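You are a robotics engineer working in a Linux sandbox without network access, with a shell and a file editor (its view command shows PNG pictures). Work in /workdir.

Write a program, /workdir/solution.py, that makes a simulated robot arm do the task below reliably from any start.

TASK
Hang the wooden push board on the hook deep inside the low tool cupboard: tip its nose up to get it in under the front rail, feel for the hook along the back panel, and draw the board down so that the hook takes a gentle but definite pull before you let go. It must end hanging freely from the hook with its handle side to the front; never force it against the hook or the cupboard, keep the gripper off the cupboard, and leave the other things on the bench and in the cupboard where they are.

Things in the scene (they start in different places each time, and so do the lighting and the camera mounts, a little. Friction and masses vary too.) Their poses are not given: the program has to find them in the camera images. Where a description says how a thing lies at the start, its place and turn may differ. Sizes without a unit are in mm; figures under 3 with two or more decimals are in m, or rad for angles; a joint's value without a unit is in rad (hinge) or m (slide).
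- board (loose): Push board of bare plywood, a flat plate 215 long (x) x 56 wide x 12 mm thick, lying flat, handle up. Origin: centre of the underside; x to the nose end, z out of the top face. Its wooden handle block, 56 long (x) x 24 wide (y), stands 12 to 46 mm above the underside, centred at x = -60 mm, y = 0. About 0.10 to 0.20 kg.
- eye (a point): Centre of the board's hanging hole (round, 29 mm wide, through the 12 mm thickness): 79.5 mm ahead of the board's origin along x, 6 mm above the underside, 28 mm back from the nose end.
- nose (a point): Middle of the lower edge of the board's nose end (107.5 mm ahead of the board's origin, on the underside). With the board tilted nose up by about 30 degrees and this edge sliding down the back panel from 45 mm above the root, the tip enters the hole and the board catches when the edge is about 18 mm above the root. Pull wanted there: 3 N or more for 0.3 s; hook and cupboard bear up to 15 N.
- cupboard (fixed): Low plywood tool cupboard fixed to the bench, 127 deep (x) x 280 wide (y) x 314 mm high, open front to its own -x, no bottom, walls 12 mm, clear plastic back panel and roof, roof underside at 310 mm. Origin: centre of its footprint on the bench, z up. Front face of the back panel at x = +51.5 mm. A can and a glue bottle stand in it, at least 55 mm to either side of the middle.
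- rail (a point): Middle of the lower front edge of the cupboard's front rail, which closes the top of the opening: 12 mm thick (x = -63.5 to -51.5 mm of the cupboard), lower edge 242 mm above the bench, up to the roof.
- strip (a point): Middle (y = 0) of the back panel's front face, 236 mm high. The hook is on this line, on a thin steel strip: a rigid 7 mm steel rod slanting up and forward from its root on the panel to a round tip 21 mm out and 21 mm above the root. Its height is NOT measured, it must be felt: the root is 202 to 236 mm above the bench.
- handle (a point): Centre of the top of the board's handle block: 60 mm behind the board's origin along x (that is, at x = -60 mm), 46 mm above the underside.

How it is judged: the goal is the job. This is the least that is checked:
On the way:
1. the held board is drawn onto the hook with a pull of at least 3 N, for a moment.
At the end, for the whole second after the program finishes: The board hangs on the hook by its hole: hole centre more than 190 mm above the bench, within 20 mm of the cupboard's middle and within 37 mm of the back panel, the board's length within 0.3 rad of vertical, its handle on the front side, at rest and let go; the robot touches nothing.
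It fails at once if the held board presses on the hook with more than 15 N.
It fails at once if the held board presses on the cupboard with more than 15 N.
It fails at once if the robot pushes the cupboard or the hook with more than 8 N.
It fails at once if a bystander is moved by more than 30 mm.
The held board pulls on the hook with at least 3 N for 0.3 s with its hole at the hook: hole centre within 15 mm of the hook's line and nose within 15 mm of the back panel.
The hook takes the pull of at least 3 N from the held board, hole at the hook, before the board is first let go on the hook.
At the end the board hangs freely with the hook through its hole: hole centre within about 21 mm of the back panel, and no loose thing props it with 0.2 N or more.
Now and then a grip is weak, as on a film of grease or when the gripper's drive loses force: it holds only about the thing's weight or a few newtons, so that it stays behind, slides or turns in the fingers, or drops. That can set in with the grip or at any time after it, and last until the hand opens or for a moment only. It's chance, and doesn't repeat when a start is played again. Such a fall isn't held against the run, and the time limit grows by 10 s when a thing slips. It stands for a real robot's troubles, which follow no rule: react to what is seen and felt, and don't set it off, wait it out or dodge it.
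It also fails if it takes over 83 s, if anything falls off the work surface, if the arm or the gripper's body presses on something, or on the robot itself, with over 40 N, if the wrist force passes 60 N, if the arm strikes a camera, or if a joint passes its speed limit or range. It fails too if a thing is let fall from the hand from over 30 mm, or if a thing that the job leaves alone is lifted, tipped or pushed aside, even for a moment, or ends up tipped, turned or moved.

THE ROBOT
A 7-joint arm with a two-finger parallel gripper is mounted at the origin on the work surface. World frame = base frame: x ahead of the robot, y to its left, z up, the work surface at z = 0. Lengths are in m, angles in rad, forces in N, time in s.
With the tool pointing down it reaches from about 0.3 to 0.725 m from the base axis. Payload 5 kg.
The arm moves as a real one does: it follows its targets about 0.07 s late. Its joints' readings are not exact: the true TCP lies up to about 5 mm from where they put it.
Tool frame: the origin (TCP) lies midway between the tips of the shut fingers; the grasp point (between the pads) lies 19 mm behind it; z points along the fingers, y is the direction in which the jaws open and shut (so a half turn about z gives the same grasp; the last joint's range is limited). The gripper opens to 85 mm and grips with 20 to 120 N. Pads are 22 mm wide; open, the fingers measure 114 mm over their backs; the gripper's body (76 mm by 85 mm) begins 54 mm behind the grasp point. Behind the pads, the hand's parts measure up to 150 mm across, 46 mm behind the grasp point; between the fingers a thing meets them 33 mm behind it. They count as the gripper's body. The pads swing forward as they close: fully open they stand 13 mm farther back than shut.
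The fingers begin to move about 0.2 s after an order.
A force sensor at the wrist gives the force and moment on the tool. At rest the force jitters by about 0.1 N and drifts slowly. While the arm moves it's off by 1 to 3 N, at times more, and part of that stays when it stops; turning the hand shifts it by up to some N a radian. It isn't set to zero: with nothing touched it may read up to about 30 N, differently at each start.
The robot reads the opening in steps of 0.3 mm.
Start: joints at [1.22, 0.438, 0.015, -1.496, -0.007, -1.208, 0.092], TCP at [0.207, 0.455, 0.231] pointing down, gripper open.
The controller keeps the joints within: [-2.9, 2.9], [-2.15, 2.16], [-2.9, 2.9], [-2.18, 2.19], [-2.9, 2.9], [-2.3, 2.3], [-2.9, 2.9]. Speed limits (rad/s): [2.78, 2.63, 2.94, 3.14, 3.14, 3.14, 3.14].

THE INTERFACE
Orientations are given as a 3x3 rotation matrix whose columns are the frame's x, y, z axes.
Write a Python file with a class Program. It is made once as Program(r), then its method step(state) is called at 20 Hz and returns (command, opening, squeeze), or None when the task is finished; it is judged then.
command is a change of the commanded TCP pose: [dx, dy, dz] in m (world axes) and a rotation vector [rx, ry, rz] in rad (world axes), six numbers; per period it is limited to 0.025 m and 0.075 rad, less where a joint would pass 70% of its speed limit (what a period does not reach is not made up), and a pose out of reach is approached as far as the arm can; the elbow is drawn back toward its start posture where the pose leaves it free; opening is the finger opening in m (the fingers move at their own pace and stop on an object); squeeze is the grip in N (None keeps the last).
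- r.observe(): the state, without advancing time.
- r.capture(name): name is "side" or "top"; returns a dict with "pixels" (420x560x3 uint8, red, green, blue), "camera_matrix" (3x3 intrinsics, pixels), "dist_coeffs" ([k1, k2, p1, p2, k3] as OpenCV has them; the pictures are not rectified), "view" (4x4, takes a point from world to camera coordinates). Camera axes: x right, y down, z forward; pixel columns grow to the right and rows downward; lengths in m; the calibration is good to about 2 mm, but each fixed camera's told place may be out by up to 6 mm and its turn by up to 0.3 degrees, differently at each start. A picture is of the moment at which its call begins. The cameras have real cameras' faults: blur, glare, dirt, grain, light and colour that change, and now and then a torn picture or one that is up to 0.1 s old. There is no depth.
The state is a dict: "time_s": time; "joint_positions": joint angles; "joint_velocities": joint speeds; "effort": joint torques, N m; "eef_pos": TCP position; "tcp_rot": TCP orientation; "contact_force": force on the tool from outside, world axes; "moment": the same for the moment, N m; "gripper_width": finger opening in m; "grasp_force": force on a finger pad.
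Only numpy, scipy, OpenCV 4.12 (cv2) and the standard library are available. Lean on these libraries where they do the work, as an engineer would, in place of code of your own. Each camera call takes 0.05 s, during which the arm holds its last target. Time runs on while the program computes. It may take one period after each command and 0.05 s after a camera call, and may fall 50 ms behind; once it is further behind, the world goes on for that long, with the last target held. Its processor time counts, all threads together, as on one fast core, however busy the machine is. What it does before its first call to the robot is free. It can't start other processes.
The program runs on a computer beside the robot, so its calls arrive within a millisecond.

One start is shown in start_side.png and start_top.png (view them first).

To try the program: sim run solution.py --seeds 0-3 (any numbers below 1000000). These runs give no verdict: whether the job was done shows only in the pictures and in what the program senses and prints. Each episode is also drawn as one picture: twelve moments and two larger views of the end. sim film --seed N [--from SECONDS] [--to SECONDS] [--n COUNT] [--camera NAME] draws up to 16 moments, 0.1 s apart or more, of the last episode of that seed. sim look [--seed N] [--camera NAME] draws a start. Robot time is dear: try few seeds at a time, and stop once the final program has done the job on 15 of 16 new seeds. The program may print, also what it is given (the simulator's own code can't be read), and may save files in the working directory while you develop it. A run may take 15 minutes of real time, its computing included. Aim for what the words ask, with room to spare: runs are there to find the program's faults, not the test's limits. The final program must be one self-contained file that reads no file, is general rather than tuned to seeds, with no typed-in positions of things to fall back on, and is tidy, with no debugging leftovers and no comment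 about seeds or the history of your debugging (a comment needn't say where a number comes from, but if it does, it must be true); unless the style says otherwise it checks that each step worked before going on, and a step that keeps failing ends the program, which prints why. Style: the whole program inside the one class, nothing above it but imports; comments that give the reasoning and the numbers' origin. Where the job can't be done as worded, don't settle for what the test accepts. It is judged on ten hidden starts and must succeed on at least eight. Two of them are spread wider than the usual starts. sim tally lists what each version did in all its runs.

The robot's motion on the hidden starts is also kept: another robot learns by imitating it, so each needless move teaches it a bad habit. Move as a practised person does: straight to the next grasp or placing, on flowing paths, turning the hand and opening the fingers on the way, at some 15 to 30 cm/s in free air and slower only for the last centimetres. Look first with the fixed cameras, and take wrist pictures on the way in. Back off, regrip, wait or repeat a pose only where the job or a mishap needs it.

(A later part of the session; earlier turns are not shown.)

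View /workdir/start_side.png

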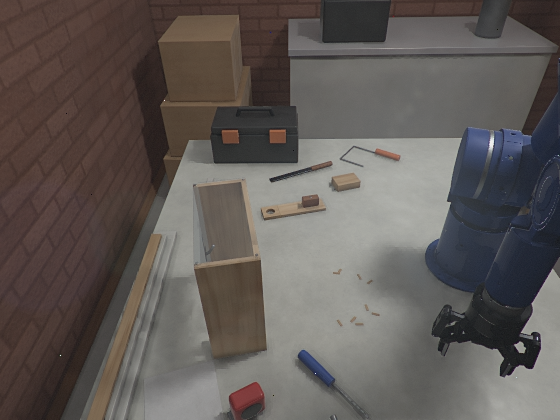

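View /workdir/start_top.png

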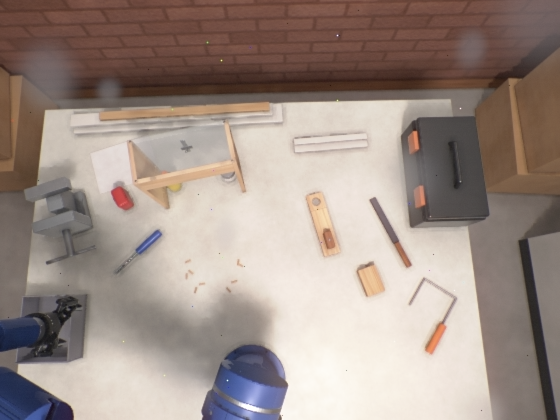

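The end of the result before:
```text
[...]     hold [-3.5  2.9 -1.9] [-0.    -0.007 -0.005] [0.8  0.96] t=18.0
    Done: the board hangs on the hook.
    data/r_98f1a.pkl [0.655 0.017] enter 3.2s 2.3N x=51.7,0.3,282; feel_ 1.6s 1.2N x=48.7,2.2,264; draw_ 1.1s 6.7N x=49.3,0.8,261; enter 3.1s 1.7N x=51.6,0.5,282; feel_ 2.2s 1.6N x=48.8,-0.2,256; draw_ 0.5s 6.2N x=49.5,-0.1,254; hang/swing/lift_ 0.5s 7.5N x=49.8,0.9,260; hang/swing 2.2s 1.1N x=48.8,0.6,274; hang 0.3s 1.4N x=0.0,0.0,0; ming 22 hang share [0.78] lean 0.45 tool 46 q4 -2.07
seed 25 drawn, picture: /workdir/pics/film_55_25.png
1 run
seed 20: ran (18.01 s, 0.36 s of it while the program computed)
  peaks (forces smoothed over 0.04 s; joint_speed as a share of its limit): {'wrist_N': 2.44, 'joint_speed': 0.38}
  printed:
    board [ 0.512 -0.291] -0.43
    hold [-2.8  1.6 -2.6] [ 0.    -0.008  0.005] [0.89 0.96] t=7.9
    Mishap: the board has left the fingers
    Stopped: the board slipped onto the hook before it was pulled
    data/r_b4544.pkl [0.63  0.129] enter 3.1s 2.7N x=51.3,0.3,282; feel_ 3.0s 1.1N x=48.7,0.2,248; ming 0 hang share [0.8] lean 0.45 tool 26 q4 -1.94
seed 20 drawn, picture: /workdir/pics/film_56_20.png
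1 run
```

```bash
cd /workdir && cat -n solution.py | sed -n 1,380p
```

```bash
cd /workdir && cat -n solution.py | sed -n 381,800p; cat devtail.py ed.py
```

```text
     1	import itertools
     2	
     3	import cv2
     4	import numpy as np
     5	from scipy.interpolate import BSpline
     6	from scipy.ndimage import gaussian_filter1d, maximum_filter
     7	from scipy.optimize import least_squares
     8	from scipy.spatial.transform import Rotation
     9	
    10	
    11	class Program:
    12	    """Hangs the push board on the hook in the tool cupboard.
    13	
    14	    Cupboard and board are found by fitting their outlines to both cameras' pictures. The held
    15	    board is measured once more in front of the cupboard: seen by the same cameras, their errors
    16	    and the arm's drop out. Panel and hook are then found by touch, the board is swung down about
    17	    the hook, drawn onto it and let go.
    18	
    19	    The job is a generator that yields one TCP pose (4x4) per period. Units: m, rad, N, s.
    20	    """
    21	
    22	    class Mishap(Exception):
    23	        """A step did not work; the job may be tried again."""
    24	
    25	    class Failure(Exception):
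    26	        """The job cannot go on."""
    27	
    28	    # From the task's figures. Shapes are (low corner, high corner) boxes in their own frames;
    29	    # of the cupboard only the wood shows: both side walls and the rail.
    30	    BOARD = np.array([[[-107.5, -28, 0], [107.5, 28, 12]],
    31	                      [[-88, -12, 12], [-32, 12, 46]]]) / 1000
    32	    CUPBOARD = np.array([[[-63.5, -140, 0], [63.5, -128, 310]],
    33	                         [[-63.5, 128, 0], [63.5, 140, 310]],
    34	                         [[-63.5, -128, 242], [-51.5, 128, 310]]]) / 1000
    35	    EYE = np.array([0.0795, 0.0, 0.006])
    36	    EYE_RADIUS = 0.0145
    37	    NOSE = np.array([0.1075, 0.0, 0.0])
    38	    PANEL_X = 0.0515
    39	    PERIOD = 0.05
    40	
    41	    # TCP in the board's frame: pads on the middle of the handle, tips 13 mm above the plate.
    42	    GRASP = np.array([-0.069, 0.0, 0.025])
    43	    PAD = np.array([0.0, 0.0, -0.011])      # middle of the pads' hold on the handle, tool frame
    44	    # From fitting the arm's geometry to its joint and TCP readings.
    45	    WRIST = np.array([0.0, 0.0, -0.359])    # wrist centre, tool frame
    46	    SHOULDER = np.array([0.0, 0.0, 0.331])  # on the second joint's axis
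    47	    FIRM, LIGHT = 120.0, 20.0               # in the light grip a few N at the nose turn the board
    48	
    49	    # The way in, as the nose's (x, z, tilt) in the cupboard's frame. At 36 degrees, a little
    50	    # over the task's 30, the board has 12 mm above it to the rail and as much below it to the
    51	    # highest hook, and the hook's tip meets the hole nearer its middle.
    52	    TILT = np.radians(36)
    53	    FRONT = (-0.095, 0.16, np.radians(20))
    54	    UNDER_RAIL = (-0.035, 0.222, TILT)
    55	    OVER_HOOK = (0.043, 0.281, TILT)        # 45 mm above the highest root
    56	    LOWEST_CATCH = 0.212                    # 18 mm above the lowest root, less 8 mm for errors
    57	
    58	    TOUCH = 0.1                             # N m: under 1 N at the nose, ten times the jitter
    59	
    60	    def __init__(self, r):
    61	        self.r = r
    62	        self.opening, self.squeeze = 0.07, self.LIGHT
    63	        self.target = None                  # commanded TCP pose
    64	        self.cupboard = None                # its pose
    65	        self.camera_shift = {}              # per camera, what fitting the cupboard corrected
    66	        self.hold = None                    # the board's pose in the tool frame, while held
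    67	        self.grasp = None                   # the same, as it was planned
    68	        self.last_felt = 0.0                # when the pads last pressed on something
    69	        self.zero = None                    # the wrist sensor's reading without contact
    70	        self.script = self.run()
    71	
    72	    def step(self, state):
    73	        self.read(state)
    74	        if self.target is None:
    75	            self.target = self.tcp.copy()
    76	        goal = next(self.script, None)
    77	        if goal is None:
    78	            return None
    79	        turn = Rotation.from_matrix(goal[:3, :3] @ self.target[:3, :3].T).as_rotvec()
    80	        command = np.r_[goal[:3, 3] - self.target[:3, 3], turn]
    81	        self.target = goal
    82	        return command, self.opening, self.squeeze
    83	
    84	    def read(self, state):
    85	        self.tcp = self.pose(state["eef_pos"])
    86	        self.tcp[:3, :3] = state["tcp_rot"]
    87	        self.wrench = np.array([state["contact_force"], state["moment"]], float)
    88	        self.joints = state["joint_positions"]
    89	        self.width = state["gripper_width"]
    90	        self.pad_force = state["grasp_force"]
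    91	        if self.pad_force > 0.3:
    92	            self.last_felt = state["time_s"]
    93	        self.unfelt = state["time_s"] - self.last_felt
    94	
    95	    # ----------------------------------------------------------------- the job
    96	
    97	    def run(self):
    98	        try:
    99	            views = self.find_cupboard()
   100	            for _ in range(4):
   101	                try:
   102	                    if self.hold is None:
   103	                        board = self.find_board(views or self.look())
   104	                        views = None
   105	                        yield from self.pick(board)
   106	                        yield from self.carry()
   107	                    self.measure_hold()
   108	                    if self.slipped():
   109	                        yield from self.lay_down()
   110	                        raise self.Mishap("the board slipped in the fingers and was laid down")
   111	                    yield from self.enter()
   112	                    yield from self.feel_for_hook()
   113	                    pulled = yield from self.draw_down()
   114	                    yield from self.hang(pulled)
   115	                    return
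   116	                except self.Mishap as mishap:
   117	                    print("Mishap:", mishap)
   118	                    yield from self.recover()
   119	            raise self.Failure("four tries went wrong")
   120	        except self.Failure as failure:
   121	            print("Stopped:", failure)
   122	
   123	    def pick(self, board):
   124	        """Grips the handle with the hand leaning toward the nose: the more it leans, the further
   125	        the arm can swing the board down later. At 0.45 rad the gripper's body still stays 17 mm
   126	        from the rail. It leans less if the wrist would be out of reach or near the cupboard."""
   127	        for lean in np.arange(0.45, -0.31, -0.05):
   128	            tool = self.pose(self.GRASP, 0, -lean, np.pi)
   129	            wrist = self.apply(board @ tool, self.WRIST)
   130	            gap = np.maximum(0, np.abs(self.in_cupboard(wrist)) - self.CUPBOARD[1, 1])
   131	            if np.hypot(*wrist[:2]) < 0.72 and np.linalg.norm(gap) > 0.11:
   132	                break
   133	        else:
   134	            raise self.Failure("the board's handle is out of the hand's reach")
   135	        grasp = board @ tool
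   136	        path = [self.moved(grasp, [0, 0, up]) for up in (0.12, 0.045, 0)]
   137	
   138	        # Passing a front corner of the cupboard, keep the hand 130 mm in front of it.
   139	        start, end = self.in_cupboard(self.target[:3, 3]), self.in_cupboard(path[0][:3, 3])
   140	        corner = np.copysign(0.18, end[1])
   141	        if min(start[1], end[1]) < corner < max(start[1], end[1]):
   142	            part = (corner - start[1]) / (end[1] - start[1])
   143	            via = self.between(self.target, path[0], part)
   144	            too_near = self.in_cupboard(via[:3, 3])[0] + 0.195
   145	            if too_near > 0:
   146	                path.insert(0, self.moved(via, [-too_near, 0, 0]))
   147	        self.opening, self.squeeze = 0.07, self.LIGHT
   148	        yield from self.glide(path, limit=20)
   149	
   150	        # The pads swing forward as they close: a firm grip would jam the board on the bench.
   151	        self.opening = 0.0
   152	        for _ in range(24):
   153	            yield self.target
   154	            if self.width < 0.026 and not self.slack():
   155	                break
   156	        if not 0.018 < self.width < 0.026 or self.slack():
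   157	            raise self.Mishap("no grip on the 24 mm handle")
   158	        self.hold = self.grasp = np.linalg.inv(tool)
   159	
   160	        if lean < 0.22:
   161	            # Half in the cupboard or far off, as after a fall: slide it nearer, and meanwhile
   162	            # lean the hand over, which the board lets it do in the light grip.
   163	            tool = self.pose(self.GRASP, 0, -0.4, np.pi)
   164	            back = max(0.05, self.in_cupboard(grasp[:3, 3])[0] + 0.29)
   165	            yield from self.glide([self.moved(board, [-back, 0, 0.002]) @ tool], speed=0.12, limit=40)
   166	            self.hold = self.grasp = np.linalg.inv(tool)
   167	
   168	    def carry(self):
   169	        """Lifts the board over the things on the bench and round the cupboard's corner."""
   170	        x, y, _ = self.nose()
   171	        side = y if abs(y) < 0.2 else np.copysign(0.1 + abs(y) / 2, y)
   172	        path = [self.moved(self.target, [0, 0, 0.075]),
   173	                self.nose_at(min(x, -0.12), 0.11, np.radians(8), side),
   174	                self.nose_at(*self.FRONT)]
   175	        off_bench = self.tcp[2, 3] + 0.002
   176	        for pose in self.glide(path, limit=40):
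   177	            if self.tcp[2, 3] > off_bench:
   178	                self.squeeze = self.FIRM
   179	            yield pose
   180	        yield from self.settle()
   181	
   182	    def enter(self):
   183	        """Tips the nose up, passes under the rail and touches the back panel."""
   184	        path = [self.nose_at(*self.UNDER_RAIL), self.nose_at(*self.OVER_HOOK)]
   185	        for pose in self.glide(path, speed=0.15, brake=0.15, last=0.007, limit=8):
   186	            if self.slack():
   187	                raise self.Mishap("the grip went slack on the way in")
   188	            yield pose
   189	        history, touched = [], False
   190	        while self.nose()[0] < self.PANEL_X + 0.005 and len(history) < 70:
   191	            history.append(self.wrench)
   192	            self.zero = np.median(history[-9:-1] or history, axis=0)
   193	            force, moment = self.load()
   194	            # The first periods still shake from the braking, and are 6 mm short of the panel.
   195	            touched = (len(history) > 6 and moment[1] > self.TOUCH) or force[0] < -4
   196	            if touched:
   197	                break
   198	            yield self.nudge([0.007 * self.PERIOD, 0, 0])
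   199	        where_seen = touched and self.nose()[0] > self.PANEL_X - 0.005
   200	        yield self.nudge([-0.0033, 0, 0])       # the arm stops 0.3 mm past the touch
   201	        if not where_seen:
   202	            # A board that has slipped may yet lean on the panel, ready to slide down it.
   203	            yield from self.settle()
   204	            self.measure_hold()
   205	            x, y, z = self.nose()
   206	            if x < self.PANEL_X - 0.006 or abs(y) > 0.008 or z < self.LOWEST_CATCH:
   207	                raise self.Mishap("the nose is not at the back panel")
   208	            self.zero = self.wrench
   209	
   210	    def feel_for_hook(self):
   211	        """Slides the nose down the panel until the board catches.
   212	        Seen from the wrist sensor, panel and hook tip the hand in opposite senses."""
   213	        for _ in range(160):
   214	            force, moment = self.load()
   215	            if moment[1] < -1.2 * self.TOUCH or force[2] > 4:
   216	                break
   217	            if self.nose()[2] < self.LOWEST_CATCH:
   218	                raise self.Mishap("the hook was not felt")
   219	            if abs(moment[1]) < self.TOUCH / 2:
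   220	                self.zero = 0.95 * self.zero + 0.05 * self.wrench       # follow the drift
   221	            ease = 0.0001 if moment[1] > self.TOUCH else 0.0
   222	            yield self.nudge([-ease, 0, -0.012 * self.PERIOD])
   223	        else:
   224	            raise self.Mishap("the arm did not follow down the panel")
   225	
   226	    def draw_down(self):
   227	        """Draws the board down until the hook has borne it for half a second, with more than
   228	        3 N even straight down. Returns False if the handle slides in the fingers instead."""
   229	        along = (self.tcp @ self.hold)[:3, 0] @ self.cupboard[:3, :3]
   230	        start, held = self.tcp[2, 3], 0
   231	        for _ in range(80):
   232	            force = self.load()[0]
   233	            size = np.linalg.norm(force)
   234	            # A rod through the hole pulls along the board; a tip under the plate pushes across.
   235	            if size > 4 and force @ along < 0.4 * size:
   236	                raise self.Mishap("the board rests on the hook's tip, not in the hole")
   237	            held = held + 1 if force[2] > 3.1 else 0
   238	            if held >= 8:
   239	                return True
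   240	            if start - self.tcp[2, 3] > (0.009 if held else 0.005):
   241	                break
   242	            # Joints that stop short stick and then jump, at some 15 N per mm. So the target
   243	            # leads the hand enough to keep it going up to 5 N, and no longer from 7 N on.
   244	            lead = np.interp(size, [3.8, 5.2, 6.5, 8.5], [0.0016, 0.0005, 0, -0.001])
   245	            if not held and size < 7:
   246	                lead = max(lead, 0.0009)
   247	            # The load bends the wrist; the target follows, or the servo would wind the pull up.
   248	            self.check_grip()
   249	            goal = self.between(self.target, self.tcp, np.interp(size, [5, 7.5], [0, 0.6]))
   250	            goal[2, 3] = self.target[2, 3] + np.clip(self.tcp[2, 3] - lead - self.target[2, 3], -0.0005, 0.001)
   251	            yield goal
   252	        return False
   253	
   254	    def lift_off(self, height):
   255	        """Raises the nose from the rod with the shoulder joint alone. Several joints would come
   256	        unstuck one by one, and some of them drag the board into the rod on their own."""
   257	        axis = np.array([np.sin(self.joints[0]), -np.cos(self.joints[0]), 0])
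   258	        start, nose = self.tcp, self.apply(self.tcp @ self.hold, self.NOSE)
   259	        angle = height / np.cross(axis, nose - self.SHOULDER)[2]
   260	        for n in range(1, 16 + round(height / 0.002)):
   261	            self.check_grip()
   262	            if self.tcp[2, 3] - start[2, 3] > 0.6 * height and n * 0.002 > height:
   263	                return
   264	            yield self.turned(start, axis * angle * min(1, n * 0.002 / height), self.SHOULDER)
   265	
   266	    def hang(self, pulled):
   267	        """Swings the hooked board down, lets go and withdraws."""
   268	        try:
   269	            yield from self.swing_down()
   270	            if not pulled:
   271	                # Steeper, the board's own weight adds to whatever a weak grip can pull.
   272	                yield from self.seat()
   273	                pulled = yield from self.draw_down()
   274	        except self.Mishap as mishap:
   275	            print("Mishap:", mishap)
   276	        self.hold, self.opening = None, 0.045
   277	        for _ in range(20):
   278	            yield self.target
   279	            if self.width > 0.035:
   280	                break
   281	        else:
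   282	            raise self.Failure("the fingers did not open")
   283	        yield from self.glide([self.withdrawn()], speed=0.2)
   284	        if not self.hanging():
   285	            raise self.Failure("the board is not seen hanging on the hook")
   286	        if not pulled:
   287	            raise self.Failure("the board hangs, but the grip slid before the pull was sure")
   288	        print("Done: the board hangs on the hook.")
   289	
   290	    def withdrawn(self):
   291	        """Out of the cupboard, the hand coming upright so that the elbow need not fold more."""
   292	        return self.moved(self.target, [-0.05, 0, 0.03]) @ self.pose(tilt=0.28)
   293	
   294	    def swing_down(self):
   295	        """Turns the board about its nose with the rod mid-hole."""
   296	        def rest(a):
   297	            # Height of the nose when the bar ahead of the hole (13.5 x 12 mm) lies on the rod.
   298	            return 0.0135 * (np.cos(a) + np.sin(a)) + 0.012 * max(0, np.sin(a) - np.cos(a))
   299	
   300	        yield from self.lift_off(0.007)
   301	        start, board = self.target, self.target @ self.hold
   302	        tilt = first = np.arcsin(board[2, 0])
   303	        # From 72 degrees the board's middle sinks only 5 mm on its own, and the hand's wide
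   304	        # parts are still outside the cupboard. The hand leans back 57 degrees at most.
   305	        end = min(np.radians(72), np.arcsin(-self.hold[2, 0]) + np.radians(57))
   306	        give = np.zeros(3)
   307	        for t in itertools.count(self.PERIOD, self.PERIOD):
   308	            self.check_grip()
   309	            # Start softly; brake for the end, or for the elbow, which folds about 0.6 rad per
   310	            # radian and has its limit at -2.18.
   311	            left = min(end - tilt, (self.joints[3] + 2.12) / 0.6)
   312	            if left < 0.003:
   313	                return
   314	            tilt += min(0.45, 0.3 * t + 0.4 * t ** 2, np.sqrt(0.8 * left)) * self.PERIOD
   315	            # Give way to any load greater than turning the hand shifts the reading by.
   316	            force = self.load()[0]
   317	            size = np.linalg.norm(force)
   318	            give = 0.95 * give + force / max(size, 1) * np.clip(0.0002 * (size - 4), 0, 0.001)
   319	            # While the joints get going the nose wanders, so it keeps further from the panel.
   320	            out = np.interp(tilt - first, [0, 0.02, 0.3, 0.5], [0, -0.002, -0.002, -0.001])
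   321	            T = self.turned(start, self.cupboard[:3, 1] * (first - tilt), self.apply(board, self.NOSE))
   322	            yield self.moved(T, give + [out, 0, rest(tilt) - rest(first)])
   323	
   324	    def seat(self):
   325	        """Lowers the swung board onto the rod."""
   326	        history = []
   327	        for _ in range(35):
   328	            history.append(self.wrench)
   329	            self.zero = np.median(history[-12:-1] or history, axis=0)
   330	            if len(history) > 2 and self.load()[0][2] > 1.2:
   331	                break
   332	            yield self.nudge([0, 0, -0.006 * self.PERIOD])
   333	
   334	    # ---------------------------------------------------------------- recovery
   335	
   336	    def recover(self):
   337	        """Ends in front of the cupboard with the board well held, or with the hand empty and
   338	        out of the cameras' way."""
   339	        try:
   340	            if self.hold is not None:
   341	                yield from self.settle()
   342	                self.measure_hold()
   343	                yield from self.back_out()
   344	                if not self.slipped():
   345	                    return
   346	                self.measure_hold()
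   347	                yield from self.lay_down()
   348	        except self.Mishap as mishap:
   349	            print("Mishap:", mishap)
   350	            if self.hold is not None:
   351	                raise self.Failure("the held board cannot be got clear")
   352	        # Low down or inside the cupboard the fingers open little and leave along their length.
   353	        self.opening = 0.05
   354	        for _ in range(10):
   355	            if self.width < 0.04:
   356	                yield self.target
   357	        bearing = np.arctan2(self.tcp[1, 3], self.tcp[0, 3]) + 0.65
   358	        lookout = self.pose([0.36 * np.cos(bearing), 0.36 * np.sin(bearing), 0.22], 0, 0, np.pi)
   359	        yield from self.glide([self.target @ self.pose([0, 0, -0.08]), lookout], limit=20)
   360	        yield from self.settle()
   361	        if self.hanging():
   362	            raise self.Failure("the board slipped onto the hook before it was pulled")
   363	
   364	    def back_out(self):
   365	        """Takes the held board off the hook, if it is there, and out of the cupboard."""
   366	        x, _, z = self.nose()
   367	        if x > self.PANEL_X - 0.011 and z > self.LOWEST_CATCH:      # the hole is over the hook
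   368	            # No higher than lets the top face pass 6 mm under the rail, 82 mm further out.
   369	            highest = 0.222 + 0.082 * np.tan(np.arcsin((self.tcp @ self.hold)[2, 0]))
   370	            yield from self.lift_off(np.clip(highest - z, 0.002, 0.025))
   371	            yield from self.glide([self.moved(self.target, [-0.022, 0, -0.004])], speed=0.015, limit=7)
   372	        x, _, z = self.nose()
   373	        if not self.slipped():
   374	            path = [self.nose_at(*self.FRONT)]
   375	            if x > self.UNDER_RAIL[0]:
   376	                path.insert(0, self.nose_at(*self.UNDER_RAIL))
   377	        else:
   378	            back = max(x + 0.1, self.in_cupboard(self.tcp[:3, 3])[0] + 0.16)
   379	            if back < 0.02:
   380	                return
```

```text
   381	            down = max(0, z - 0.21)
   382	            path = [self.moved(self.target, [-0.6 * back, 0, -down]),
   383	                    self.moved(self.target, [-back, 0, -down]) @ self.pose(tilt=0.12)]
   384	        yield from self.glide(path, speed=0.12, limit=8)
   385	        yield from self.settle()
   386	
   387	    def lay_down(self):
   388	        """Lays a slipped board down: nose on the bench first, then the handle in an arc about
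   389	        it. The hand turns with the board as far as it can, and the rest turns between the pads.
   390	        It ends 12 mm up, since the hand would meet the bench through the board very stiffly."""
   391	        if not self.slack():
   392	            self.opening = 0.0233           # eases the grip; a lower squeeze alone does not
   393	        board = self.tcp @ self.hold
   394	        yaw = np.arctan2(-board[0, 1], board[1, 1])
   395	        tilt = np.arctan2(board[2, 0], board[0, 0] * np.cos(yaw) + board[1, 0] * np.sin(yaw))
   396	        nose = self.apply(board, self.NOSE) * [1, 1, 0] + [0, 0, 0.002]
   397	        pad = self.apply(np.linalg.inv(self.hold), self.PAD) - self.NOSE
   398	        lean = np.clip(np.arctan2(-self.hold[2, 0], -self.hold[2, 2]) + 0.06, 0.15, 0.5)
   399	        hand = self.pose(yaw=yaw, tilt=-lean, roll=np.pi)
   400	        path = []
   401	        for part in (0, 0.33, 0.67, 1):
   402	            T = self.between(self.target, hand, part)
   403	            slope = np.interp(part, [0, 1], [min(tilt, -0.2), -0.06])
   404	            T[:3, 3] = self.apply(self.pose(nose, yaw, slope), pad) - T[:3, :3] @ self.PAD
   405	            path.append(T)
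   406	        self.hold = None                    # a push from the bench just ends the move early
   407	        yield from self.glide(path, speed=0.1, brake=0.15, limit=20)
   408	
   409	    def slipped(self):
   410	        """Whether the grip has gone slack, or the board has turned or slid in it by more than
   411	        the measurement can be out."""
   412	        change = np.linalg.inv(self.grasp) @ self.hold
   413	        turn = Rotation.from_matrix(change[:3, :3]).magnitude()
   414	        slide = np.linalg.norm(self.apply(change, self.GRASP) - self.GRASP)
   415	        return turn > 0.08 or slide > 0.018 or self.slack()
   416	
   417	    def slack(self):
   418	        return self.pad_force < 0.6 * self.squeeze
   419	
   420	    def check_grip(self):
   421	        if self.hold is not None and (self.width < 0.014 or self.unfelt > 0.22):
   422	            self.hold = None
   423	            raise self.Mishap("the board has left the fingers")
   424	
   425	    # ------------------------------------------------------------------ motion
   426	
   427	    def glide(self, poses, speed=0.28, brake=0.35, last=0.004, limit=np.inf):
   428	        """Flows along a spline steered by the poses and reaches the final one at speed last.
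   429	        Stops at once if the force changes by more than limit."""
   430	        first = Rotation.from_matrix(self.target[:3, :3])
   431	        control = np.array([np.r_[T[:3, 3], (Rotation.from_matrix(T[:3, :3]) * first.inv()).as_rotvec()]
   432	                            for T in [self.target, *poses]])
   433	        degree = min(2, len(poses))
   434	        knots = np.pad(np.linspace(0, 1, len(control) - degree + 1), degree, "edge")
   435	        path = BSpline(knots, control, degree)(np.linspace(0, 1, 200))
   436	        # A turn counts as the way it takes 0.25 m from the TCP.
   437	        steps = np.diff(path, axis=0) * np.repeat([1, 0.25], 3)
   438	        strides = np.linalg.norm(steps, axis=1) + 1e-9
   439	        way = np.r_[0, np.cumsum(strides)]
   440	        # Squared speeds that keep bends under 1 m/s^2 and leave room to brake for what follows.
   441	        bend = np.linalg.norm(np.diff(steps / strides[:, None], axis=0), axis=1) / strides[1:]
   442	        allowed = np.r_[speed ** 2, 1 / np.maximum(bend, speed ** -2), last ** 2]
   443	        allowed = np.minimum.accumulate((allowed + 2 * brake * way)[::-1])[::-1] - 2 * brake * way
   444	        force, at, v = self.wrench[0], 0.0, 0.0
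   445	        while at < way[-1]:
   446	            self.check_grip()
   447	            if np.linalg.norm(self.wrench[0] - force) > limit:
   448	                yield self.tcp
   449	                raise self.Mishap("the hand or the board met something on its way")
   450	            v = min(v + 0.7 * self.PERIOD, np.sqrt(np.interp(at, way, allowed)))
   451	            at += v * self.PERIOD
   452	            x = [np.interp(at, way, column) for column in path.T]
   453	            T = self.pose(x[:3])
   454	            T[:3, :3] = (Rotation.from_rotvec(x[3:]) * first).as_matrix()
   455	            yield T
   456	
   457	    def settle(self):
   458	        """Lets the arm, which follows 0.07 s late, come to rest for a picture."""
   459	        for _ in range(2):
   460	            yield self.target
   461	
   462	    def nudge(self, way):
   463	        self.check_grip()
   464	        return self.moved(self.target, way)
   465	
   466	    def load(self):
   467	        """Force and moment since the sensor was last zeroed, in the cupboard's axes."""
   468	        return (self.wrench - self.zero) @ self.cupboard[:3, :3]
   469	
   470	    # ---------------------------------------------------------------- geometry
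   471	
   472	    @staticmethod
   473	    def pose(position=(0, 0, 0), yaw=0.0, tilt=0.0, roll=0.0):
   474	        """4x4 pose; a positive tilt raises the frame's x axis (the board's nose)."""
   475	        T = np.eye(4)
   476	        T[:3, :3] = Rotation.from_euler("ZYX", [yaw, -tilt, roll]).as_matrix()
   477	        T[:3, 3] = position
   478	        return T
   479	
   480	    @staticmethod
   481	    def apply(T, points):
   482	        return np.asarray(points) @ T[:3, :3].T + T[:3, 3]
   483	
   484	    @staticmethod
   485	    def between(A, B, part):
   486	        T = A + part * (B - A)
   487	        T[:3, :3] = (Rotation.from_matrix(B[:3, :3] @ A[:3, :3].T) ** part).as_matrix() @ A[:3, :3]
   488	        return T
   489	
   490	    def turned(self, T, rotation, centre):
   491	        """The pose T turned by a rotation vector about a point of the world."""
   492	        R = np.eye(4)
   493	        R[:3, :3] = Rotation.from_rotvec(rotation).as_matrix()
   494	        return self.pose(centre) @ R @ self.pose(-centre) @ T
   495	
   496	    def in_cupboard(self, point):
   497	        return self.apply(np.linalg.inv(self.cupboard), point)
   498	
   499	    def moved(self, T, way):
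   500	        """The pose T shifted along the cupboard's axes."""
   501	        return self.pose(self.cupboard[:3, :3] @ way) @ T
   502	
   503	    def nose(self):
   504	        """Where the held board's nose is, in the cupboard's frame."""
   505	        return self.in_cupboard(self.apply(self.tcp @ self.hold, self.NOSE))
   506	
   507	    def board_at(self, x, z, tilt, y=0.0):
   508	        """The pose of a board with its nose at a place in the cupboard's frame."""
   509	        return self.cupboard @ self.pose([x, y, z], 0, tilt) @ self.pose(-self.NOSE)
   510	
   511	    def nose_at(self, x, z, tilt, y=0.0):
   512	        """The TCP pose that puts the held board there."""
   513	        return self.board_at(x, z, tilt, y) @ np.linalg.inv(self.hold)
   514	
   515	    # ----------------------------------------------------------- finding things
   516	
   517	    def find_cupboard(self):
   518	        """Looks over the far half of the bench for a cupboard that opens toward the robot."""
   519	        for _ in range(3):
   520	            views = self.look()
   521	            starts = self.search(self.CUPBOARD, views[0], (0.45, -0.25), (0.86, 0.5),
   522	                                 np.arange(-0.8, 0.81, 0.08), 3)
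   523	            T, shares, shifts = self.locate(self.CUPBOARD, views, starts)
   524	            if shares[0] > 0.55 and shares[1] > 0.4:
   525	                self.cupboard = T
   526	                for view, shift in zip(views, shifts):
   527	                    self.camera_shift[view["name"]] = shift
   528	                    view["view"] = view["view"] @ self.pose(shift)
   529	                return views
   530	        raise self.Failure("the cupboard was not found")
   531	
   532	    def find_board(self, views):
   533	        """Looks for the board, handle up and turned any way, within the arm's reach."""
   534	        for _ in range(3):
   535	            starts = self.search(self.BOARD, views[0], (0.2, -0.6), (0.76, 0.45),
   536	                                 np.arange(-np.pi, np.pi, 0.12), 6)
   537	            found = self.locate(self.BOARD, views, starts)
   538	            # Only hole and handle tell nose from tail, so the other way round is tried as well.
   539	            other = self.locate(self.BOARD, views, [found[0] @ self.pose(yaw=np.pi)])
   540	            T, shares, _ = max(found, other, key=lambda f: f[1] @ [2, 1])
   541	            if shares[0] > 0.55 and shares.sum() > 1.05:
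   542	                return T
   543	            views = self.look()
   544	        raise self.Failure("the board was not found lying on the bench")
   545	
   546	    def measure_hold(self):
   547	        """Measures the board's pose in the hand. Between the flat pads it can only turn about
   548	        the jaws' axis and slide; the arm's and cameras' errors add a small shift."""
   549	        for _ in range(3):
   550	            views = self.look()
   551	            self.read(self.r.observe())
   552	            self.check_grip()
   553	            if np.linalg.norm(self.target[:3, 3] - self.tcp[:3, 3]) > 0.004:
   554	                self.target = self.tcp.copy()       # the arm could not reach what was ordered
   555	            board = self.tcp @ self.hold
   556	            T, shares = self.fit_board(views, board)
   557	            if shares.min() < 0.6:
   558	                pad = self.apply(np.linalg.inv(self.hold), self.PAD)
   559	                turned = [board @ self.pose(pad, 0, turn) @ self.pose([slide, 0, 0] - pad)
   560	                          for turn in np.arange(-2.2, 1.0, 0.05) for slide in (-0.012, 0.012)]
   561	                best = max(turned, key=lambda T: sum(self.contrast(view, T) for view in views))
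   562	                T, shares = max((T, shares), self.fit_board(views, best), key=lambda f: f[1].sum())
   563	            if shares.mean() > 0.3:
   564	                self.hold = np.linalg.inv(self.tcp) @ T
   565	                return
   566	        raise self.Failure("the board is not seen in the hand")
   567	
   568	    def hanging(self):
   569	        """Whether the board is seen through the roof, hanging on the back panel's middle."""
   570	        for _ in range(2):
   571	            views = self.look()[:1]
   572	            for z in (0.235, 0.26):
   573	                T, shares = self.fit_board(views, self.board_at(self.PANEL_X, z, np.pi / 2))
   574	                x, y, z = self.in_cupboard(self.apply(T, self.EYE))
   575	                if shares[0] > 0.3 and abs(y) < 0.02 and x > self.PANEL_X - 0.021 and z > 0.19:
   576	                    return True
   577	        return False
   578	
   579	    def fit_board(self, views, T):
   580	        def pose_of(x):
   581	            return T @ self.pose(self.EYE + x[:3], x[3], x[4]) @ self.pose(-self.EYE)
   582	
   583	        return self.fit(self.BOARD, views, pose_of, [0.008, 0.006, 0.006, 0.01, 0.03], (7, 3, 2), 0.0005)[:2]
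   584	
   585	    def locate(self, boxes, views, starts):
   586	        """Picks the best of some rough upright poses in the top view, then fits it to both."""
   587	        def on_bench(T):
   588	            return lambda x: T @ self.pose([x[0], x[1], 0], x[2])
   589	
   590	        sigma = [0.02, 0.02, 0.2]
   591	        tries = [self.fit(boxes, views[:1], on_bench(T), sigma, (5, 2.5), 0) for T in starts]
   592	        best = max(tries, key=lambda t: t[1][0])[0]
   593	        return self.fit(boxes, views, on_bench(best), sigma, (6, 3, 2), 0.004)
   594	
   595	    # ---------------------------------------------------------- outline fitting
   596	
   597	    def look(self):
   598	        """The top and side views as images of yellow over blue, which is high on wood and which
   599	        shadows and exposure hardly change. The median of three drops a torn or late picture."""
   600	        views = []
   601	        for name in ("side", "top"):
   602	            stack = []
   603	            for _ in range(3):
   604	                shot = self.r.capture(name)
   605	                rgb = cv2.GaussianBlur(shot["pixels"].astype(np.float32), (0, 0), 0.7)
   606	                wood = np.log((rgb[..., 0] + rgb[..., 1] + 20) / (2 * rgb[..., 2] + 20))
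   607	                stack.append(wood - np.median(wood[::8, ::8]))
   608	            a, b, c = stack
   609	            wood = np.clip(c, np.minimum(a, b), np.maximum(a, b))
   610	            K = np.array(shot["camera_matrix"])
   611	            views.append({"name": name, "K": K,
   612	                          "view": shot["view"] @ self.pose(self.camera_shift.get(name, (0, 0, 0))),
   613	                          "wood": cv2.undistort(wood, K, np.array(shot["dist_coeffs"]))})
   614	        return views[::-1]
   615	
   616	    def project(self, view, points):
   617	        q = self.apply(view["view"], points) @ view["K"].T
   618	        return q[..., :2] / q[..., 2:]
   619	
   620	    @staticmethod
   621	    def sample(view, pixels):
   622	        return cv2.remap(view["wood"], pixels.astype(np.float32), None, cv2.INTER_LINEAR,
   623	                         borderMode=cv2.BORDER_REPLICATE)
   624	
   625	    @staticmethod
   626	    def covered(boxes, eye, points):
   627	        """Whether the sight lines from eye through the points meet any of the boxes."""
   628	        t = (boxes[:, :, None] - eye) / (points - eye + 1e-12)
   629	        return (t.min(1).max(-1) < t.max(1).min(-1)).any(0)
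   630	
   631	    def outline(self, boxes, T, view, spacing):
   632	        """Points on a shape's silhouette and their outward directions, in its own frame."""
   633	        eye = np.linalg.inv(view["view"] @ T)[:3, 3]
   634	        points, outward = [], []
   635	        for box, axis, i, j in itertools.product(boxes, range(3), (0, 1), (0, 1)):
   636	            a, b = (axis + 1) % 3, (axis + 2) % 3
   637	            if ((eye[a] > box[i, a]) == i) == ((eye[b] > box[j, b]) == j):
   638	                continue                    # both faces at this edge are seen, or neither
   639	            length = box[1, axis] - box[0, axis]
   640	            n = max(1, round(length / spacing))
   641	            p = np.zeros((n, 3))
   642	            p[:, a], p[:, b] = box[i, a], box[j, b]
   643	            p[:, axis] = box[0, axis] + (np.arange(n) + 0.5) * length / n
   644	            out = np.cross(np.eye(3)[axis], p[0] - eye)
   645	            out *= np.sign(out @ (p[0] - box.mean(0))) / np.linalg.norm(out)
   646	            points.append(p)
   647	            outward.append(np.tile(out, (n, 1)))
   648	        points, outward = np.vstack(points), np.vstack(outward)
   649	        clear = ~(self.covered(boxes, eye, points + 0.001 * outward)
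   650	                  | self.covered(boxes, eye, points + 0.008 * outward))
   651	        points, outward = points[clear], outward[clear]
   652	        sight = (eye - self.EYE) / np.linalg.norm(eye - self.EYE)
   653	        if boxes is self.BOARD and abs(sight[2]) > 0.7:
   654	            # The hole shows between its upper rim on the near side and its lower on the far.
   655	            angle = np.linspace(0, 2 * np.pi, round(0.1 / spacing) + 4, endpoint=False)
   656	            radial = np.c_[np.cos(angle), np.sin(angle), 0 * angle]
   657	            rim = self.EYE + self.EYE_RADIUS * radial
   658	            rim[:, 2] += self.EYE[2] * np.sign(radial @ sight * sight[2])
   659	            inward = np.outer(radial @ sight, sight) - radial
   660	            points = np.vstack([points, rim])
   661	            outward = np.vstack([outward, inward / np.linalg.norm(inward, axis=1)[:, None]])
   662	        return points, outward
   663	
   664	    def shows(self, boxes, T, view, points, outward):
   665	        """Which of the board's outline points are not in line with the cupboard's wood."""
   666	        if boxes is self.CUPBOARD:
   667	            return np.ones(len(points), bool)
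   668	        eye = self.in_cupboard(np.linalg.inv(view["view"])[:3, 3])
   669	        inside, outside = (self.covered(self.CUPBOARD, eye, self.in_cupboard(self.apply(T, points + d * outward)))
   670	                           for d in (-0.006, 0.006))
   671	        return ~(inside | outside)
   672	
   673	    def contrast(self, view, T):
   674	        """How well a rough pose of the board has wood just inside its outline and none outside."""
   675	        points, outward = self.outline(self.BOARD, T, view, 0.025)
   676	        pairs = points[:, None] + outward[:, None] * [[-0.008], [0.008]]
   677	        inside, outside = self.sample(view, self.project(view, self.apply(T, pairs))).T
   678	        return np.mean(np.clip(inside - outside, -0.08, 0.08) * self.shows(self.BOARD, T, view, points, outward))
   679	
   680	    def search(self, boxes, view, low, high, yaws, count):
   681	        """The upright poses of a shape, on a 10 mm grid, with the best contrast across it."""
   682	        wood = cv2.GaussianBlur(view["wood"], (0, 0), 1.0)
   683	        xs, ys = (np.arange(a, b, 0.01) for a, b in zip(low, high))
   684	        grid = np.stack(np.meshgrid(xs, ys, [0.0], indexing="ij"), -1).reshape(-1, 3)
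   685	        P = view["K"] @ view["view"][:3]
   686	        base = (grid @ P[:, :3].T + P[:, 3]).astype(np.float32)
   687	        scores = []
   688	        for yaw in yaws:
   689	            T = self.pose([xs.mean(), ys.mean(), 0], yaw)
   690	            points, outward = self.outline(boxes, T, view, 0.04)
   691	            sides = []
   692	            for reach in (-0.008, 0.008):
   693	                offset = ((points + reach * outward) @ (P[:, :3] @ T[:3, :3]).T).astype(np.float32)
   694	                u, v, w = (offset[:, k, None] + base[:, k] for k in range(3))
   695	                sides.append(cv2.remap(wood, u / w, v / w, cv2.INTER_NEAREST))
   696	            # Clipped, so that an outline faint all round beats one vivid edge.
   697	            scores.append(np.clip(sides[0] - sides[1], -0.08, 0.08).mean(0).reshape(len(xs), len(ys)))
   698	        scores = np.array(scores)
   699	        peaks = np.argwhere(scores == maximum_filter(scores, 3))
   700	        peaks = peaks[np.argsort(-scores[tuple(peaks.T)])[:count]]
   701	        return [self.pose([xs[i], ys[j], 0], yaws[k]) for k, i, j in peaks]
   702	
   703	    def edges(self, boxes, T, view, reach):
   704	        """Looks up to reach pixels across the outline for the step from wood to background.
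   705	        Returns the outline's points, the steps' pixels, their normals and their weights."""
   706	        points, outward = self.outline(boxes, T, view, 0.008)
   707	        at = self.project(view, self.apply(T, points))
   708	        normal = self.project(view, self.apply(T, points + 0.001 * outward)) - at
   709	        normal /= np.linalg.norm(normal, axis=1)[:, None]
   710	        offsets = np.arange(-reach - 2, reach + 2.01, 0.25)
   711	        profile = self.sample(view, at[:, None] + offsets[:, None] * normal[:, None])
   712	        fall = -4 * gaussian_filter1d(profile, 2.5, axis=1, order=1)[:, 8:-8]      # per pixel
   713	        offsets = offsets[8:-8]
   714	        best = np.argmax(fall * np.exp(-0.5 * (offsets / reach) ** 2), axis=1)
   715	        strength = fall[np.arange(len(best)), best] * self.shows(boxes, T, view, points, outward)
   716	        found = (strength > 0.008) & (best > 0) & (best < len(offsets) - 1)
   717	        weight = found * np.minimum(1, strength / (0.6 * max(0.01, np.percentile(strength, 70))))
   718	        return points, at + offsets[best, None] * normal, normal, weight
   719	
   720	    def fit(self, boxes, views, pose_of, sigma, reaches, camera_sigma):
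   721	        """Fits pose_of(x) to the outlines in the views; sigma is the prior spread of x.
   722	        Each view also gets a shift of its camera and a swelling of the outline by colour bleed.
   723	        Returns the pose, per view the share of the outline found, and the cameras' shifts."""
   724	        n = len(sigma)
   725	        scale = np.r_[sigma, np.tile([camera_sigma] * 3 + [0.4], len(views))]
   726	
   727	        def unpack(z):
   728	            x = z * scale
   729	            return pose_of(x[:n]), x[n:].reshape(-1, 4)
   730	
   731	        def misses(z):
   732	            T, extras = unpack(z)
   733	            return [((self.project(view, self.apply(T, points) + extra[:3]) - at) * normal).sum(1) + extra[3]
   734	                    for view, (points, at, normal, _), extra in zip(views, seen, extras)]
   735	
   736	        def residuals(z, tolerance):
   737	            # Cauchy loss on the edges, so that stray ones count little; none on the priors.
   738	            miss = np.concatenate([m * s[3] for m, s in zip(misses(z), seen)])
   739	            return np.r_[np.sign(miss) * tolerance * np.sqrt(np.log1p((miss / tolerance) ** 2)), z]
   740	
   741	        z = np.zeros(len(scale))
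   742	        for reach in reaches:
   743	            T, extras = unpack(z)
   744	            seen = [self.edges(boxes, self.pose(extra[:3]) @ T, view, reach)
   745	                    for view, extra in zip(views, extras)]
   746	            z = least_squares(residuals, z, args=(reach / 4,), max_nfev=6).x
   747	        shares = np.array([np.mean((np.abs(m) < 1) & (s[3] > 0.3)) for m, s in zip(misses(z), seen)])
   748	        T, extras = unpack(z)
   749	        return T, shares, extras[:, :3]

import pickle, os, sys, glob
Base = Program
class Program(Base):
    def __init__(s, r):
        s.log=[]; s.shots=[]; s.fits=[]
        outer=s
        class W:
            def observe(w): return r.observe()
            def capture(w,n):
                c=r.capture(n); outer.shots.append((n,c,outer.tcp.copy())); return c
        Base.__init__(s, W())
    def fit_board(s,v,T):
        o=Base.fit_board(s,v,T); s.fits.append((len(s.shots),T,o)); return o
    def measure_hold(s):
        Base.measure_hold(s)
        ch=np.linalg.inv(s.grasp)@s.hold
        print('hold',((s.apply(ch,s.GRASP)-s.GRASP)*1000).round(1),Rotation.from_matrix(ch[:3,:3]).as_rotvec().round(3),s.fits[-1][2][1].round(2),'t=%.1f'%s.log[-1][1]['time_s'])
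    def find_board(s,v):
        T=Base.find_board(s,v); print('board',T[:2,3].round(3),round(np.arctan2(T[1,0],T[0,0]),2)); return T
    def inject(s,tag,out): return out
    def step(s, st):
        try: out=Base.step(s,st)
        except Exception:
            import traceback; traceback.print_exc(); out=None
        g=s.script; names=[]
        while g is not None and getattr(g,'gi_frame',None) is not None:
            names.append(g.gi_code.co_name); g=g.gi_yieldfrom
        tag='/'.join(n[:5] for n in names[1:])
        s.log.append((tag,st,s.target.copy(),None if s.hold is None else s.nose(),s.load() if s.zero is not None else (s.wrench-[s.log[0][1]['contact_force'],s.log[0][1]['moment']] if s.log else np.zeros((2,3)))))
        if np.linalg.norm(s.wrench[0]-s.log[0][1]['contact_force'])>45 and not hasattr(s,'force_ok'): print('big force'); out=None
        if out is None:
            import hashlib
            name='data/r_%s.pkl'%hashlib.md5(np.array(s.log[0][1]['contact_force']).tobytes()).hexdigest()[:5]
            pickle.dump((s.log,s.shots,s.cupboard,s.fits),open(name,'wb'))
            import itertools as it
            txt=[]
            for k,grp in it.groupby(s.log,key=lambda l:l[0]):
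                grp=list(grp)
                if k=='hang' or k.startswith(('feel','draw','hang/sw','hang/se','hang/dr')) or k=='enter': txt.append('%s %.1fs %.1fN'%(k,len(grp)*.05,max(np.linalg.norm(l[4][0]) for l in grp))+' x=%.1f,%.1f,%.0f'%tuple(1000*(grp[-1][3] if grp[-1][3] is not None else np.zeros(3))))
            g=[l[1]['grasp_force'] for l in s.log if l[3] is not None]
            txt.append('ming %.0f'%min(g or [0]))
            print(name,s.cupboard[:2,3].round(3),'; '.join(txt),'hang share',s.fits[-1][2][1].round(2) if s.fits else None,'lean %.2f'%np.arcsin(-s.grasp[2,0]) if s.grasp is not None else '','tool %.0f'%np.degrees(max(np.arccos(-l[1]['tcp_rot'][2,2]) for l in s.log)),'q4 %.2f'%min(l[1]['joint_positions'][3] for l in s.log))
            return None
        return s.inject(tag,out)
import re
s=open('solution.py').read()
def rep(a,b):
    global s
    assert s.count(a)==1,(s.count(a),a)
    s=s.replace(a,b)
def func(name,new):
    global s
    m=re.search(r'    def %s\(self.*?(?=\n    def |\n    @|\n    # ----|\Z)'%name,s,re.S)
    s=s[:m.start()]+new.strip('\n')+'\n'+s[m.end():]
def save(): open('solution.py','w').write(s)
```

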